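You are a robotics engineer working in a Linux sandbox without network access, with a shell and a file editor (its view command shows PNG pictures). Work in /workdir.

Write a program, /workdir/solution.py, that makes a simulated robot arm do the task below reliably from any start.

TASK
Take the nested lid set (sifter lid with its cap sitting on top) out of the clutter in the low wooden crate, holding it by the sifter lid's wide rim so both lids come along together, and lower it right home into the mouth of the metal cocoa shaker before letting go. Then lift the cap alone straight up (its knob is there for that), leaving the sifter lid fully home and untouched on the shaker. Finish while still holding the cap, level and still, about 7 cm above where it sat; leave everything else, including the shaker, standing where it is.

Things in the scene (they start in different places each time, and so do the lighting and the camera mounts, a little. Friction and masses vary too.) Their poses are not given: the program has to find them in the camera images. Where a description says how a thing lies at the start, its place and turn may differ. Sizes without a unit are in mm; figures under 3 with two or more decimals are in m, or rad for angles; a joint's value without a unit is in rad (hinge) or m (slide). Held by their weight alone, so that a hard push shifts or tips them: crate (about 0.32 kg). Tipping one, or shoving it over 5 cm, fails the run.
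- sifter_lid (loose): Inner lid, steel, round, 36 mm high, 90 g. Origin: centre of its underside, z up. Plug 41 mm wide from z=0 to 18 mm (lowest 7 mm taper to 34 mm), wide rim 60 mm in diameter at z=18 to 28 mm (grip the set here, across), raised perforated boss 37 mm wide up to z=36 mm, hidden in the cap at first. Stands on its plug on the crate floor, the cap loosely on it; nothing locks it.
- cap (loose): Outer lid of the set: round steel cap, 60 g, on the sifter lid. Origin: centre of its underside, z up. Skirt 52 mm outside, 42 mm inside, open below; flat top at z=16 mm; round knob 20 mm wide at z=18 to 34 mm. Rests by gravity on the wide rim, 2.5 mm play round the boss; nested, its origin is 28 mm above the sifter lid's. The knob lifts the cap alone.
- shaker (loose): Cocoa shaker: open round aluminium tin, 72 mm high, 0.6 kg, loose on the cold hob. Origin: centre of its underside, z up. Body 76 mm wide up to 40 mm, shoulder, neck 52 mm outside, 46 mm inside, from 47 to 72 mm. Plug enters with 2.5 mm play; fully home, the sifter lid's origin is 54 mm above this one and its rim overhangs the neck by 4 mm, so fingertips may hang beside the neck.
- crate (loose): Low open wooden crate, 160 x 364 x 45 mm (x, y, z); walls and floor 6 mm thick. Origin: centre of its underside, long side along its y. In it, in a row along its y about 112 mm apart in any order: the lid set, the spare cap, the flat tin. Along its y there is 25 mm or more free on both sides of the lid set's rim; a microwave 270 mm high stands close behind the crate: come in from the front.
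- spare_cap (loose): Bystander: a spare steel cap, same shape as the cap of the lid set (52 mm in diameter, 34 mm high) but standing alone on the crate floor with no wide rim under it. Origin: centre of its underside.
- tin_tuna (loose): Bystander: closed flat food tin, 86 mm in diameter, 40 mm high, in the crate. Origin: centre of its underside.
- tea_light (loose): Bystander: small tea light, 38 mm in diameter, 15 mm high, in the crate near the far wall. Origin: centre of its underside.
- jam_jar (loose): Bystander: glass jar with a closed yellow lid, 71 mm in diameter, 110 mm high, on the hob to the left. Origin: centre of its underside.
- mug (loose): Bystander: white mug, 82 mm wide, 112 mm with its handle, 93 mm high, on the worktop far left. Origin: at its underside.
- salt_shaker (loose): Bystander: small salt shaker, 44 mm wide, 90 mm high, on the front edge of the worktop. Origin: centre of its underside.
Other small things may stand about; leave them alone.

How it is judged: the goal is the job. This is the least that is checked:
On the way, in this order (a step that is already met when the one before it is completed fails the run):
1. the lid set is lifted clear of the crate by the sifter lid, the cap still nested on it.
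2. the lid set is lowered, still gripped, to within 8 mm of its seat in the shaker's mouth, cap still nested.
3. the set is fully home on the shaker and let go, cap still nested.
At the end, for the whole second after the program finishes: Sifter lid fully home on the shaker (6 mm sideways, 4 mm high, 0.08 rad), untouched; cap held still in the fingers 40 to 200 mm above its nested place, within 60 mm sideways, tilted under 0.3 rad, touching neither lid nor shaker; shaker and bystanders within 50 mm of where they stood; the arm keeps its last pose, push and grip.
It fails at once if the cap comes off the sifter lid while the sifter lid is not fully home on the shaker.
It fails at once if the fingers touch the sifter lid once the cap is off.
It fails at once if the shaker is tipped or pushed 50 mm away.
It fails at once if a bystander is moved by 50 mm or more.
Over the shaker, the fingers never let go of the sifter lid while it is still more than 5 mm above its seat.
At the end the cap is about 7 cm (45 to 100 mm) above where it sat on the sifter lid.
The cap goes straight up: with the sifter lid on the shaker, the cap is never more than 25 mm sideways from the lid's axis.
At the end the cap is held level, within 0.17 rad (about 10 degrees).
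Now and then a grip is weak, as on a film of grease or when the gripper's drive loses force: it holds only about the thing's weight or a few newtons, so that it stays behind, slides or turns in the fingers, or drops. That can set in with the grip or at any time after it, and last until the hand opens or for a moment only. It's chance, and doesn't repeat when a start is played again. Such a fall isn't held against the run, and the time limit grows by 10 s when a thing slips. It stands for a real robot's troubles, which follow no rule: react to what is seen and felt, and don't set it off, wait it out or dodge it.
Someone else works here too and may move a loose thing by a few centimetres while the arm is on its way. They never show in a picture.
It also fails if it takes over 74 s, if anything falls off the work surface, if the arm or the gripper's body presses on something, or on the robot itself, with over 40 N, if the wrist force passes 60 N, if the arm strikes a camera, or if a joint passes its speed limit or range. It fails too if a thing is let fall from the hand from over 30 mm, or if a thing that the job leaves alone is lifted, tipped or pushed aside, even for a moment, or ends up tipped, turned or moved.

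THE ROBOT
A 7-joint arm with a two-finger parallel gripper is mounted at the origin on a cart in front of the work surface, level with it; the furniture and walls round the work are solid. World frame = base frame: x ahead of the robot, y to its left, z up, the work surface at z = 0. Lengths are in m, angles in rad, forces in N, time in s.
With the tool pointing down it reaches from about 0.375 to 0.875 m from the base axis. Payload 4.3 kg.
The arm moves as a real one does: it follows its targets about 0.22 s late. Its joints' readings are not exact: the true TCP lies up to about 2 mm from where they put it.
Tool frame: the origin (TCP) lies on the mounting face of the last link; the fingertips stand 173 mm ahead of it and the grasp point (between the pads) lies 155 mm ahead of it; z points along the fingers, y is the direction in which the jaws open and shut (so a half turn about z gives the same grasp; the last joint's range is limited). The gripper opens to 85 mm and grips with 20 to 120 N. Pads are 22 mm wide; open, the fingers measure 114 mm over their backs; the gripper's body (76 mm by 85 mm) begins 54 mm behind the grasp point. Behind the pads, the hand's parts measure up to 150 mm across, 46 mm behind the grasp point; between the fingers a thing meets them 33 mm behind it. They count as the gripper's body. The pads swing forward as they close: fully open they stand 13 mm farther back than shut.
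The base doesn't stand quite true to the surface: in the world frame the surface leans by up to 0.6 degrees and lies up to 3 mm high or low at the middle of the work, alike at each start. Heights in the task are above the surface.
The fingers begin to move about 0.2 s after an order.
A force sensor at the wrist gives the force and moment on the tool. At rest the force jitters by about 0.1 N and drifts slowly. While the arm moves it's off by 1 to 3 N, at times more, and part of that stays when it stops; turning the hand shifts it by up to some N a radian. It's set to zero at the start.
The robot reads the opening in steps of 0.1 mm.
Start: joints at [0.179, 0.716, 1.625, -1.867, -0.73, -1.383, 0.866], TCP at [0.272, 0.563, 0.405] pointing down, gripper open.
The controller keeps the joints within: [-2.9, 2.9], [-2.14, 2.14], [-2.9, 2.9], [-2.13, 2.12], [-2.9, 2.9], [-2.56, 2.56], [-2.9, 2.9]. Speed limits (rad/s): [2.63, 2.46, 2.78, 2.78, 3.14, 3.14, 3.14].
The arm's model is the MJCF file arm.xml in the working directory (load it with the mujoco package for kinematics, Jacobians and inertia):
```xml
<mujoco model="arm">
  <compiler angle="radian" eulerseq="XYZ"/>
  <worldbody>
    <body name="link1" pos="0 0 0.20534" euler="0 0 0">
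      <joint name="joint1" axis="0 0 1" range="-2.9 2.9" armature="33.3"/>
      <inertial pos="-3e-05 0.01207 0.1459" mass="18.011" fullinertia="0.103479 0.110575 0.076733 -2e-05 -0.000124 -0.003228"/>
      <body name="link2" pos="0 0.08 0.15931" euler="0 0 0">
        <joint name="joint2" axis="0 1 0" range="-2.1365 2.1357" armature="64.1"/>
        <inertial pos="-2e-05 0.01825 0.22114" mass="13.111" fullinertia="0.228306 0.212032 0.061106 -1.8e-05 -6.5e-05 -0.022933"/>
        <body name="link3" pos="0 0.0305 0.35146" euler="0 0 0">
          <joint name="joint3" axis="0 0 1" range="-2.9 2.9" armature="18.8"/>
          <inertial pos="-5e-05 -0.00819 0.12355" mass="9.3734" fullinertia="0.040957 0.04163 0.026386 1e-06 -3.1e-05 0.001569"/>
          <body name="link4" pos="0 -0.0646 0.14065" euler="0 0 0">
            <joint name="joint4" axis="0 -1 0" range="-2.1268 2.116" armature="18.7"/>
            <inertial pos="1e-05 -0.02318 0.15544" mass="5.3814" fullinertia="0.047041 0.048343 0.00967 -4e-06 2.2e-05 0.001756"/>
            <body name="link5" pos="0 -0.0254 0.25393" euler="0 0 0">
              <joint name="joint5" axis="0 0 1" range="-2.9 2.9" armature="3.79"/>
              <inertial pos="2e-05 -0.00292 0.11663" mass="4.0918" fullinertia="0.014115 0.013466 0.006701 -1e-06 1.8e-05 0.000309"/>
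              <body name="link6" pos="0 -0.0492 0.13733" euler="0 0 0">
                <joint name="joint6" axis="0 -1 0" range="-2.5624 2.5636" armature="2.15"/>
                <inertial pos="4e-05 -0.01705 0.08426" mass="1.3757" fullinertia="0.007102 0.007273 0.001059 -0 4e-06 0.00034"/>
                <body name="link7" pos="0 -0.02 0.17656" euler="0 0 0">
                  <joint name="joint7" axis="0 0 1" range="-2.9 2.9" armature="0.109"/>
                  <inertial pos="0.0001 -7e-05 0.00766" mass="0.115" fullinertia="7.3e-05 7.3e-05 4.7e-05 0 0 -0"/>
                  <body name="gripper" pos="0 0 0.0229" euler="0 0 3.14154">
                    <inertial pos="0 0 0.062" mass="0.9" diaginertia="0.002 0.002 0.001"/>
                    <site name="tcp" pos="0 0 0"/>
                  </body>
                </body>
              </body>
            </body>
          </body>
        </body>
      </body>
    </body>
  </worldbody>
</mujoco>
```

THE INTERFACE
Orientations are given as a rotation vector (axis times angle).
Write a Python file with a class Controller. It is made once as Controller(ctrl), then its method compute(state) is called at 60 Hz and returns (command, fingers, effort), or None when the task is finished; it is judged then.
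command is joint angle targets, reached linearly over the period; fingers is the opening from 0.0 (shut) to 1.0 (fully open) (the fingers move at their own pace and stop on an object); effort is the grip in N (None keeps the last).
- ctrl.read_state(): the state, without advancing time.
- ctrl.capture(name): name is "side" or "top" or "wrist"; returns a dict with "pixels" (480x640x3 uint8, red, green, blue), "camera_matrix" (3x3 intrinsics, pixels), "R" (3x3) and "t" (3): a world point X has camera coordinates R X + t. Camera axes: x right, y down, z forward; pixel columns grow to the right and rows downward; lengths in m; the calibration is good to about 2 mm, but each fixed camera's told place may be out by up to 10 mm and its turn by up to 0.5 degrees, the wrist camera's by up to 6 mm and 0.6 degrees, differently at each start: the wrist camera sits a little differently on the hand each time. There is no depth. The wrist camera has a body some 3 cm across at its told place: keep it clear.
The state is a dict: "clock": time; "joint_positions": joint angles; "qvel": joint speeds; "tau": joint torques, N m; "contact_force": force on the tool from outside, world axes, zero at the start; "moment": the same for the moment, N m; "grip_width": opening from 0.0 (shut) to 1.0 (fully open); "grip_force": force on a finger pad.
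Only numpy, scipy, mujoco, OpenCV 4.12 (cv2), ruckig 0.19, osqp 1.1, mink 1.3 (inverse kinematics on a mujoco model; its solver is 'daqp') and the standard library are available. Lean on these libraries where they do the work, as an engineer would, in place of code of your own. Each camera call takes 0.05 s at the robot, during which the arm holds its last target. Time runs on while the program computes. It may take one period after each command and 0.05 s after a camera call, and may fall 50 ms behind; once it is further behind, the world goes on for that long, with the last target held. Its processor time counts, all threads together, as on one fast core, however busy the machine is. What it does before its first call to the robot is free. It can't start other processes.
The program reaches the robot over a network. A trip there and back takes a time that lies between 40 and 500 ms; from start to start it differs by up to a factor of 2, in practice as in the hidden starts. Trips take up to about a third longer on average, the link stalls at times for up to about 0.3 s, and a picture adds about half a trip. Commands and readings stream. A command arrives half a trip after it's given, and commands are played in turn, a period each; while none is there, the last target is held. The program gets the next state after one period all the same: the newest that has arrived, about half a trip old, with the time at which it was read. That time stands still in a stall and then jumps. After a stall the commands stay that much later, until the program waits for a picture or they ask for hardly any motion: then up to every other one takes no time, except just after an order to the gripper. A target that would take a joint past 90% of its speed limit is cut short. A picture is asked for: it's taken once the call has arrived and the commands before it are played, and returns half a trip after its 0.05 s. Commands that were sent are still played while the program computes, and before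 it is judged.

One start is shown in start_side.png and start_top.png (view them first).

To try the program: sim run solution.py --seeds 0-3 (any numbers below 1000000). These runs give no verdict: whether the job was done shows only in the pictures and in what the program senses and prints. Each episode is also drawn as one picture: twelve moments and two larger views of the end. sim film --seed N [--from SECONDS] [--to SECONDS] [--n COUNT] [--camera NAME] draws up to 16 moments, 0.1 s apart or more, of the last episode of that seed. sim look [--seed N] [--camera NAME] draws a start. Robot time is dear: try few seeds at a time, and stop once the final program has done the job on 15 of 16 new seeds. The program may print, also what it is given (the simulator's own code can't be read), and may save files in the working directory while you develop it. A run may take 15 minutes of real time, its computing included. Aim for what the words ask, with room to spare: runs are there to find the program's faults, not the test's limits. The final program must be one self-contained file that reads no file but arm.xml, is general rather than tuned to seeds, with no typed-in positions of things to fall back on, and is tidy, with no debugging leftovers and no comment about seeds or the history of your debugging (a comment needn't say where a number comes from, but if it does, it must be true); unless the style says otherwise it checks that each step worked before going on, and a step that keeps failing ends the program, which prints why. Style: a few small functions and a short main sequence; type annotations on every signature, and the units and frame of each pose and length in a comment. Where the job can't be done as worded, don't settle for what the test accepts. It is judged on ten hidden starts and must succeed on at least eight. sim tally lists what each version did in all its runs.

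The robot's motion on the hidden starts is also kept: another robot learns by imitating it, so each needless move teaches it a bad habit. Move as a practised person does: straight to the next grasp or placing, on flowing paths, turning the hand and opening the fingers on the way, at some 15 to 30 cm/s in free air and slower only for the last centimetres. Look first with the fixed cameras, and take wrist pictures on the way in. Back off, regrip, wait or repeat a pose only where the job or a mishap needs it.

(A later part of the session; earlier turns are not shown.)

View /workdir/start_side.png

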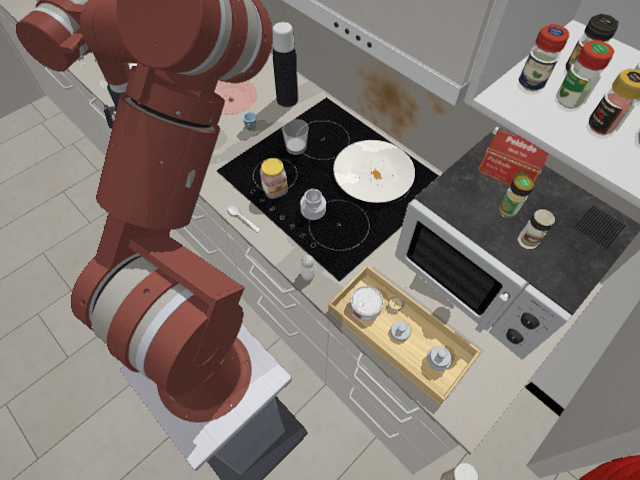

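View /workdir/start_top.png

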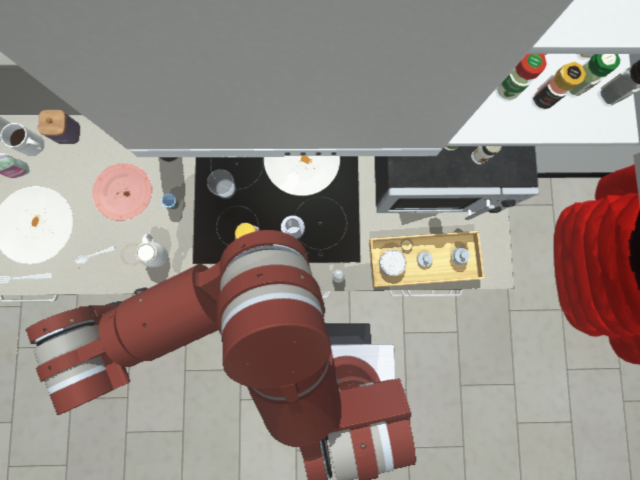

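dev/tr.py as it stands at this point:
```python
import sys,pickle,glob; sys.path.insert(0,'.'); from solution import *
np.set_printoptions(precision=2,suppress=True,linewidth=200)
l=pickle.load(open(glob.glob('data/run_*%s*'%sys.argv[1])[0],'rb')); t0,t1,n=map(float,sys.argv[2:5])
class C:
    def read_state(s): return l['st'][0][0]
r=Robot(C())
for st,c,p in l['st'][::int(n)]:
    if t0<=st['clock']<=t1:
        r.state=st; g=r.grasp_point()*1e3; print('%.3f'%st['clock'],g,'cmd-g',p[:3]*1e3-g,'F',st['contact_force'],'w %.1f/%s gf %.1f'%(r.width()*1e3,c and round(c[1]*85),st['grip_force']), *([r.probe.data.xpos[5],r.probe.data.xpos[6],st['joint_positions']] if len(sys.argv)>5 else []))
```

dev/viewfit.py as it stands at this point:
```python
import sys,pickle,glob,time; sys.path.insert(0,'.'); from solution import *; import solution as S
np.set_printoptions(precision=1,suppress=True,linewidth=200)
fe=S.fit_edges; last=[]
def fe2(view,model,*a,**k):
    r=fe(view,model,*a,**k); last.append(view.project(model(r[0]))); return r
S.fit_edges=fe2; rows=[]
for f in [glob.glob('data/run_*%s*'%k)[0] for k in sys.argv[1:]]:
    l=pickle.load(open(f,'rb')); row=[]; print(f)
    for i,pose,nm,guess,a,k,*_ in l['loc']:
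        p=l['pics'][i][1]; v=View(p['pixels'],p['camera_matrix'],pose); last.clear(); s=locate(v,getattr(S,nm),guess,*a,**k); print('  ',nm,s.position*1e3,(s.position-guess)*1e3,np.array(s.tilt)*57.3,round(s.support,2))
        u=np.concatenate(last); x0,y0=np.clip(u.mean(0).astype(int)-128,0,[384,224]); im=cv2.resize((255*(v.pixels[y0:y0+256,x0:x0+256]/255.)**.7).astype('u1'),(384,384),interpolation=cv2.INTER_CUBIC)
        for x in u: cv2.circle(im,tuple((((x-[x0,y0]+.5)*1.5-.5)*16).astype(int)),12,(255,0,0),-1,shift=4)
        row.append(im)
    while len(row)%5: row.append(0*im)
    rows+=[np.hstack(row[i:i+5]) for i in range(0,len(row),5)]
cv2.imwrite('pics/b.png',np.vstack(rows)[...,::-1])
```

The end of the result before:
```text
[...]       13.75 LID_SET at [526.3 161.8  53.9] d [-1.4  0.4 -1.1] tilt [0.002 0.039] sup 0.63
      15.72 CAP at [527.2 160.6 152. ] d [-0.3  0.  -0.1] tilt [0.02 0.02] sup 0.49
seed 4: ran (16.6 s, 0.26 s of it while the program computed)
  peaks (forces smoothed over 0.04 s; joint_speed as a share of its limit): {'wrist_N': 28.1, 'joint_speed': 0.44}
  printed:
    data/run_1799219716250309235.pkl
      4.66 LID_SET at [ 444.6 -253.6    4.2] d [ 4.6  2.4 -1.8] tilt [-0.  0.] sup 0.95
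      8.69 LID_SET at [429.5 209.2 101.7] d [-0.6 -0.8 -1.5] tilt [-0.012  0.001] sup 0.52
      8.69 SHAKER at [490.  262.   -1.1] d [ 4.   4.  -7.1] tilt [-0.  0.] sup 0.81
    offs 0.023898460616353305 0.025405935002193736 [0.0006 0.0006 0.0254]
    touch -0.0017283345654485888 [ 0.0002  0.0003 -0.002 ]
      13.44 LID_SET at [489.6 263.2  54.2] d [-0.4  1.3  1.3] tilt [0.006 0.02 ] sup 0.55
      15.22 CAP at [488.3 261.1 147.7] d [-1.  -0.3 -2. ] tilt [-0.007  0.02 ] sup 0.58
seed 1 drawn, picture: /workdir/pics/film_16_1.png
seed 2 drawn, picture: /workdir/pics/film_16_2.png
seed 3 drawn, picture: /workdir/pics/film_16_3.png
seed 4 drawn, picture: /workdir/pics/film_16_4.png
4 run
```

```bash
cd /workdir; python dev/tr.py 418663232 9 16 4; python dev/viewfit.py 339535915 331950222 418663232 250309235 >/dev/null
```

View /workdir/pics/film_16_1.png

View /workdir/pics/b.png

```text
9.058 [486.29 124.4  125.64] cmd-g [26.18 24.36 -4.86] F [ 0.33 -1.74 -1.53] w 58.8/55 gf 24.1
9.125 [491.   130.81 124.22] cmd-g [28.36 23.65 -6.06] F [ 0.14 -2.08 -1.78] w 58.8/55 gf 24.1
9.192 [497.05 137.62 122.77] cmd-g [28.04 21.61 -9.21] F [-0.02 -1.41 -1.27] w 58.8/55 gf 24.1
9.258 [504.44 143.38 121.6 ] cmd-g [ 22.9   17.72 -14.23] F [-0.16 -1.25 -1.5 ] w 58.8/55 gf 24.1
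9.325 [511.78 148.21 120.12] cmd-g [ 15.81  13.09 -16.85] F [-0.07 -2.16 -1.32] w 58.8/55 gf 24.1
9.392 [518.09 152.17 117.6 ] cmd-g [  9.52   9.14 -16.51] F [ 0.08 -1.94 -1.12] w 58.8/55 gf 24.1
9.458 [522.97 156.23 113.53] cmd-g [  4.63   5.09 -13.78] F [ 0.64 -1.61 -0.97] w 58.8/55 gf 24.1
9.525 [525.57 159.85 108.46] cmd-g [  2.04   1.47 -10.37] F [ 0.73 -1.37 -1.16] w 58.8/55 gf 24.1
9.583 [525.86 161.58 104.31] cmd-g [ 1.75 -0.27 -7.89] F [ 0.33 -1.27 -1.52] w 58.8/55 gf 24.1
9.658 [525.19 162.12 100.76] cmd-g [ 2.42 -0.8  -6.01] F [ 0.   -1.43 -1.8 ] w 58.8/55 gf 24.1
9.725 [525.23 162.18  99.24] cmd-g [ 2.38 -0.87 -6.16] F [ 0.13 -1.6  -1.57] w 58.8/55 gf 24.1
9.792 [525.84 162.12  98.51] cmd-g [ 1.77 -0.81 -7.09] F [ 0.06 -1.3  -1.42] w 58.8/55 gf 24.1
9.858 [526.49 161.89  97.71] cmd-g [ 1.12 -0.58 -7.96] F [ 0.11 -1.58 -1.38] w 58.8/55 gf 24.1
9.925 [526.94 161.66  96.42] cmd-g [ 0.67 -0.35 -8.33] F [ 0.42 -1.69 -1.1 ] w 58.8/55 gf 24.1
9.992 [527.33 161.59  94.68] cmd-g [ 0.27 -0.27 -8.26] F [ 0.22 -1.57 -1.9 ] w 58.8/55 gf 24.1
10.050 [527.53 161.54  92.93] cmd-g [ 0.08 -0.23 -8.18] F [ 0.31 -1.22 -1.74] w 58.8/55 gf 24.1
10.125 [527.52 161.44  90.6 ] cmd-g [ 0.08 -0.13 -7.51] F [ 0.12 -1.27 -1.56] w 58.8/55 gf 24.1
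10.183 [527.44 161.43  88.86] cmd-g [ 0.16 -0.11 -7.  ] F [ 0.2  -1.56 -1.65] w 58.8/55 gf 24.1
10.258 [527.41 161.47  86.83] cmd-g [ 0.2  -0.15 -5.3 ] F [ 0.32 -2.03 -1.37] w 58.8/55 gf 24.1
10.317 [527.44 161.57  85.4 ] cmd-g [ 0.17 -0.26 -4.1 ] F [ 0.06 -1.88 -1.6 ] w 58.8/55 gf 24.1
10.392 [527.47 161.65  83.74] cmd-g [ 0.14 -0.34 -2.68] F [ 0.17 -1.2  -1.77] w 58.8/55 gf 24.1
10.458 [527.47 161.64  82.62] cmd-g [ 0.14 -0.33 -1.79] F [-0.33 -1.61 -1.56] w 58.8/55 gf 24.1
10.525 [527.46 161.59  81.92] cmd-g [ 0.15 -0.27 -1.33] F [ 0.01 -1.43 -1.54] w 58.8/55 gf 24.1
10.592 [527.47 161.64  81.57] cmd-g [ 0.14 -0.32 -1.21] F [ 0.07 -1.43 -1.52] w 58.8/55 gf 24.1
10.658 [527.53 161.77  81.39] cmd-g [ 0.08 -0.45 -1.26] F [ 0.17 -1.51 -1.57] w 58.8/55 gf 24.1
10.725 [527.6  161.92  81.25] cmd-g [ 0.01 -0.61 -1.36] F [ 0.4  -1.51 -1.77] w 58.8/55 gf 24.1
10.792 [527.65 162.01  81.06] cmd-g [-0.04 -0.69 -1.4 ] F [ 0.11 -1.38 -1.64] w 58.8/55 gf 24.1
10.858 [527.65 162.03  80.8 ] cmd-g [-0.04 -0.71 -1.37] F [ 0.34 -1.42 -1.49] w 58.8/55 gf 24.1
10.925 [527.62 161.99  80.48] cmd-g [-0.01 -0.67 -1.28] F [ 0.1  -1.45 -1.34] w 58.8/55 gf 24.1
10.992 [527.59 161.94  80.16] cmd-g [ 0.02 -0.63 -1.2 ] F [ 0.3  -1.5  -1.57] w 58.8/55 gf 24.1
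11.058 [527.71 161.81  79.89] cmd-g [-0.1  -0.5  -1.16] F [ 0.04 -1.39 -1.37] w 58.8/55 gf 24.1
11.083 [527.82 161.72  79.82] cmd-g [-0.21 -0.41 -1.33] F [ 0.37 -1.35 -1.77] w 58.8/55 gf 24.1
11.192 [527.98 161.59  79.46] cmd-g [-0.38 -0.28 -1.2 ] F [ 0.31 -1.28 -1.47] w 58.8/55 gf 24.1
11.258 [528.   161.58  79.25] cmd-g [-0.39 -0.27 -1.22] F [ 0.23 -1.53 -1.55] w 58.8/55 gf 24.1
11.325 [528.   161.58  79.07] cmd-g [-0.39 -0.26 -1.28] F [ 0.15 -1.59 -1.81] w 58.8/55 gf 24.1
11.392 [528.01 161.6   78.94] cmd-g [-0.4  -0.29 -1.38] F [ 0.16 -1.61 -1.55] w 58.8/55 gf 24.1
11.458 [528.03 161.63  78.78] cmd-g [-0.43 -0.31 -1.45] F [ 0.09 -1.58 -1.66] w 58.8/55 gf 24.1
11.525 [528.03 161.65  78.57] cmd-g [-0.42 -0.33 -1.48] F [ 0.17 -1.47 -1.72] w 58.8/55 gf 24.1
11.592 [528.04 161.67  78.34] cmd-g [-0.43 -0.35 -1.48] F [ 0.06 -1.5  -1.62] w 58.8/55 gf 24.1
11.658 [528.07 161.64  78.11] cmd-g [-0.46 -0.33 -1.48] F [ 0.13 -1.46 -1.51] w 58.8/55 gf 24.1
11.725 [528.27 161.49  77.93] cmd-g [-0.66 -0.17 -1.54] F [ 0.17 -1.49 -1.47] w 58.8/55 gf 24.1
11.792 [528.28 161.47  77.68] cmd-g [-0.67 -0.16 -1.52] F [ 0.04 -1.53 -1.58] w 58.8/55 gf 24.1
11.858 [528.29 161.48  77.45] cmd-g [-0.68 -0.16 -1.53] F [ 0.21 -1.53 -1.82] w 58.8/55 gf 24.1
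11.925 [528.28 161.49  77.21] cmd-g [-0.67 -0.17 -1.52] F [ 0.26 -1.41 -1.61] w 58.8/55 gf 24.1
11.992 [528.3  161.49  76.98] cmd-g [-0.69 -0.18 -1.52] F [ 0.32 -1.39 -1.75] w 58.8/55 gf 24.1
12.058 [528.3  161.51  76.76] cmd-g [-0.69 -0.19 -1.54] F [ 0.16 -1.5  -1.53] w 58.8/55 gf 24.1
12.117 [528.31 161.52  76.57] cmd-g [-0.7  -0.2  -1.57] F [ 0.25 -1.37 -1.5 ] w 58.8/55 gf 24.1
12.183 [528.31 161.52  76.33] cmd-g [-0.7  -0.21 -1.57] F [ 0.09 -1.54 -1.4 ] w 58.8/55 gf 24.1
12.258 [528.32 161.51  76.09] cmd-g [-0.71 -0.2  -1.48] F [-1.06 -1.15  6.22] w 58.8/55 gf 24.6
12.325 [528.38 161.53  75.98] cmd-g [-0.78 -0.22 -1.12] F [-3.36 -1.53 18.28] w 58.8/55 gf 25.4
12.392 [528.42 161.55  75.9 ] cmd-g [-0.81 -0.23 -0.01] F [-4.59 -2.36 24.95] w 58.8/55 gf 25.8
12.458 [528.5  161.58  75.86] cmd-g [-0.89 -0.26  0.74] F [-5.67 -3.11 30.95] w 58.8/55 gf 26.2
12.525 [528.54 161.58  75.79] cmd-g [-0.93 -0.27  0.84] F [-6.85 -3.13 36.49] w 58.8/73 gf 26.6
12.592 [528.55 161.59  75.81] cmd-g [-0.95 -0.27  0.82] F [-6.91 -2.9  36.52] w 58.8/73 gf 26.6
12.650 [528.55 161.59  75.8 ] cmd-g [-0.94 -0.28  0.83] F [-6.86 -2.95 36.61] w 58.8/73 gf 26.6
12.725 [528.56 161.59  75.8 ] cmd-g [-0.95 -0.27  0.83] F [-6.82 -2.96 36.64] w 58.8/73 gf 26.6
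12.792 [528.55 161.58  75.8 ] cmd-g [-0.94 -0.27  0.83] F [-6.81 -2.95 36.82] w 58.8/73 gf 26.6
12.850 [528.42 161.65  75.63] cmd-g [-0.82 -0.34  1.  ] F [-0.1  -1.67 -0.5 ] w 62.2/73 gf 0.0
12.925 [528.46 161.64  75.67] cmd-g [-0.85 -0.33  1.06] F [ 0.25 -1.53  0.22] w 72.1/73 gf 0.0
12.992 [528.43 161.61  75.67] cmd-g [-0.83 -0.3   2.28] F [ 0.24 -1.27 -0.08] w 73.0/73 gf 0.0
13.058 [528.32 161.33  75.7 ] cmd-g [-0.8  -0.01  6.  ] F [ 0.18 -1.42  0.09] w 73.0/73 gf 0.0
13.125 [528.17 160.95  75.73] cmd-g [-1.04  0.37 12.69] F [ 0.03 -1.62  0.23] w 73.0/73 gf 0.0
13.192 [528.1  160.7   75.85] cmd-g [-1.82  0.61 21.25] F [ 0.19 -1.47 -0.12] w 73.0/73 gf 0.0
13.258 [528.05 160.36  76.63] cmd-g [-3.07  0.96 29.59] F [-0.13 -1.65 -0.57] w 73.0/73 gf 0.0
13.325 [527.75 159.36  78.79] cmd-g [-4.2   1.96 35.55] F [ 0.21 -1.55 -0.09] w 73.0/73 gf 0.0
13.392 [527.2  158.31  83.14] cmd-g [-4.8   3.01 36.95] F [ 0.09 -1.82 -0.41] w 73.0/73 gf 0.0
13.458 [526.96 157.84  90.03] cmd-g [-5.15  3.47 32.86] F [ 0.95 -1.69 -0.11] w 73.0/73 gf 0.0
13.525 [526.57 158.45  98.71] cmd-g [-4.93  2.87 24.9 ] F [ 0.52 -2.18 -1.05] w 73.0/73 gf 0.0
13.592 [525.52 159.91 107.71] cmd-g [-3.89  1.41 15.92] F [ 0.25 -2.03 -1.17] w 73.0/12 gf 0.0
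13.817 [521.72 163.45 123.95] cmd-g [-0.08 -2.14 -0.31] F [ 0.23 -1.62  0.69] w 73.0/12 gf 0.0
13.883 [521.76 163.04 124.15] cmd-g [-0.12 -1.72 -0.52] F [ 0.44 -1.48  0.18] w 70.6/12 gf 0.0
13.950 [521.96 162.48 124.16] cmd-g [-0.32 -1.16 -0.53] F [ 0.18 -1.36  0.17] w 61.4/12 gf 0.0
14.017 [522.03 162.11 124.03] cmd-g [-0.39 -0.79 -0.39] F [ 0.22 -1.36  0.29] w 51.5/12 gf 0.0
14.083 [522.01 161.86 123.83] cmd-g [-0.37 -0.54 -0.19] F [-0.   -1.26  0.08] w 41.4/12 gf 0.0
14.150 [522.01 161.69 123.7 ] cmd-g [-0.37 -0.37 -0.07] F [ 0.13 -1.37 -0.05] w 31.3/12 gf 0.0
14.217 [522.03 161.62 123.68] cmd-g [-0.39 -0.3  -0.05] F [ 0.11 -1.22  0.04] w 21.3/12 gf 0.0
14.283 [522.05 161.53 123.71] cmd-g [-0.41 -0.21  0.17] F [0.   0.35 8.19] w 18.5/12 gf 22.9
14.350 [522.04 161.36 123.7 ] cmd-g [-0.4  -0.04  1.91] F [0.35 0.29 8.97] w 18.5/12 gf 23.0
14.417 [522.04 161.34 123.69] cmd-g [-0.4  -0.02  6.43] F [0.29 0.42 9.29] w 18.5/12 gf 23.0
14.483 [522.02 161.27 123.7 ] cmd-g [-0.38  0.05 13.8 ] F [0.59 0.5  8.51] w 18.5/12 gf 22.9
14.550 [521.82 160.63 123.77] cmd-g [-0.18  0.69 22.73] F [ 0.36 -0.32  4.16] w 18.5/12 gf 22.6
14.617 [521.48 159.23 124.67] cmd-g [ 0.16  2.09 31.17] F [ 0.44 -1.56 -1.26] w 18.5/12 gf 22.2
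14.683 [521.12 157.71 127.98] cmd-g [ 0.52  3.61 37.19] F [ 0.08 -1.52 -1.27] w 18.5/12 gf 22.2
14.750 [520.91 156.59 134.01] cmd-g [ 0.73  4.73 40.46] F [ 0.04 -0.82 -0.97] w 18.5/12 gf 22.2
14.817 [520.79 155.89 141.95] cmd-g [ 0.85  5.43 41.06] F [ 0.1  -1.69 -0.41] w 18.5/12 gf 22.2
14.883 [519.87 155.64 150.52] cmd-g [ 1.77  5.68 38.8 ] F [-0.24 -1.58 -0.17] w 18.5/12 gf 22.2
14.933 [518.99 155.58 157.09] cmd-g [ 2.65  5.74 35.53] F [-0.53 -1.85 -0.44] w 18.5/12 gf 22.2
14.933 [518.99 155.58 157.09] cmd-g [ 2.65  5.74 36.49] F [-0.53 -1.85 -0.44] w 18.5/12 gf 22.2
14.933 [518.99 155.58 157.09] cmd-g [ 2.65  5.74 36.54] F [-0.53 -1.85 -0.44] w 18.5/12 gf 22.2
14.933 [518.99 155.58 157.09] cmd-g [ 2.65  5.74 36.54] F [-0.53 -1.85 -0.44] w 18.5/12 gf 22.2
15.217 [520.13 158.24 186.56] cmd-g [1.51 3.08 7.08] F [-0.04 -1.54  0.11] w 18.5/12 gf 22.2
15.283 [520.41 159.22 188.09] cmd-g [1.23 2.09 5.54] F [-0.01 -1.43 -0.45] w 18.5/12 gf 22.2
15.350 [520.7  159.45 188.85] cmd-g [0.94 1.87 4.78] F [ 0.28 -1.3  -0.72] w 18.5/12 gf 22.2
15.417 [520.92 159.27 189.7 ] cmd-g [0.72 2.05 3.94] F [ 0.42 -1.39 -0.63] w 18.5/12 gf 22.2
15.483 [521.13 159.38 190.7 ] cmd-g [0.51 1.94 2.93] F [ 0.42 -1.53 -0.63] w 18.5/12 gf 22.2
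15.550 [521.34 159.9  191.71] cmd-g [0.3  1.42 1.92] F [ 0.51 -1.48 -0.83] w 18.5/12 gf 22.2
```

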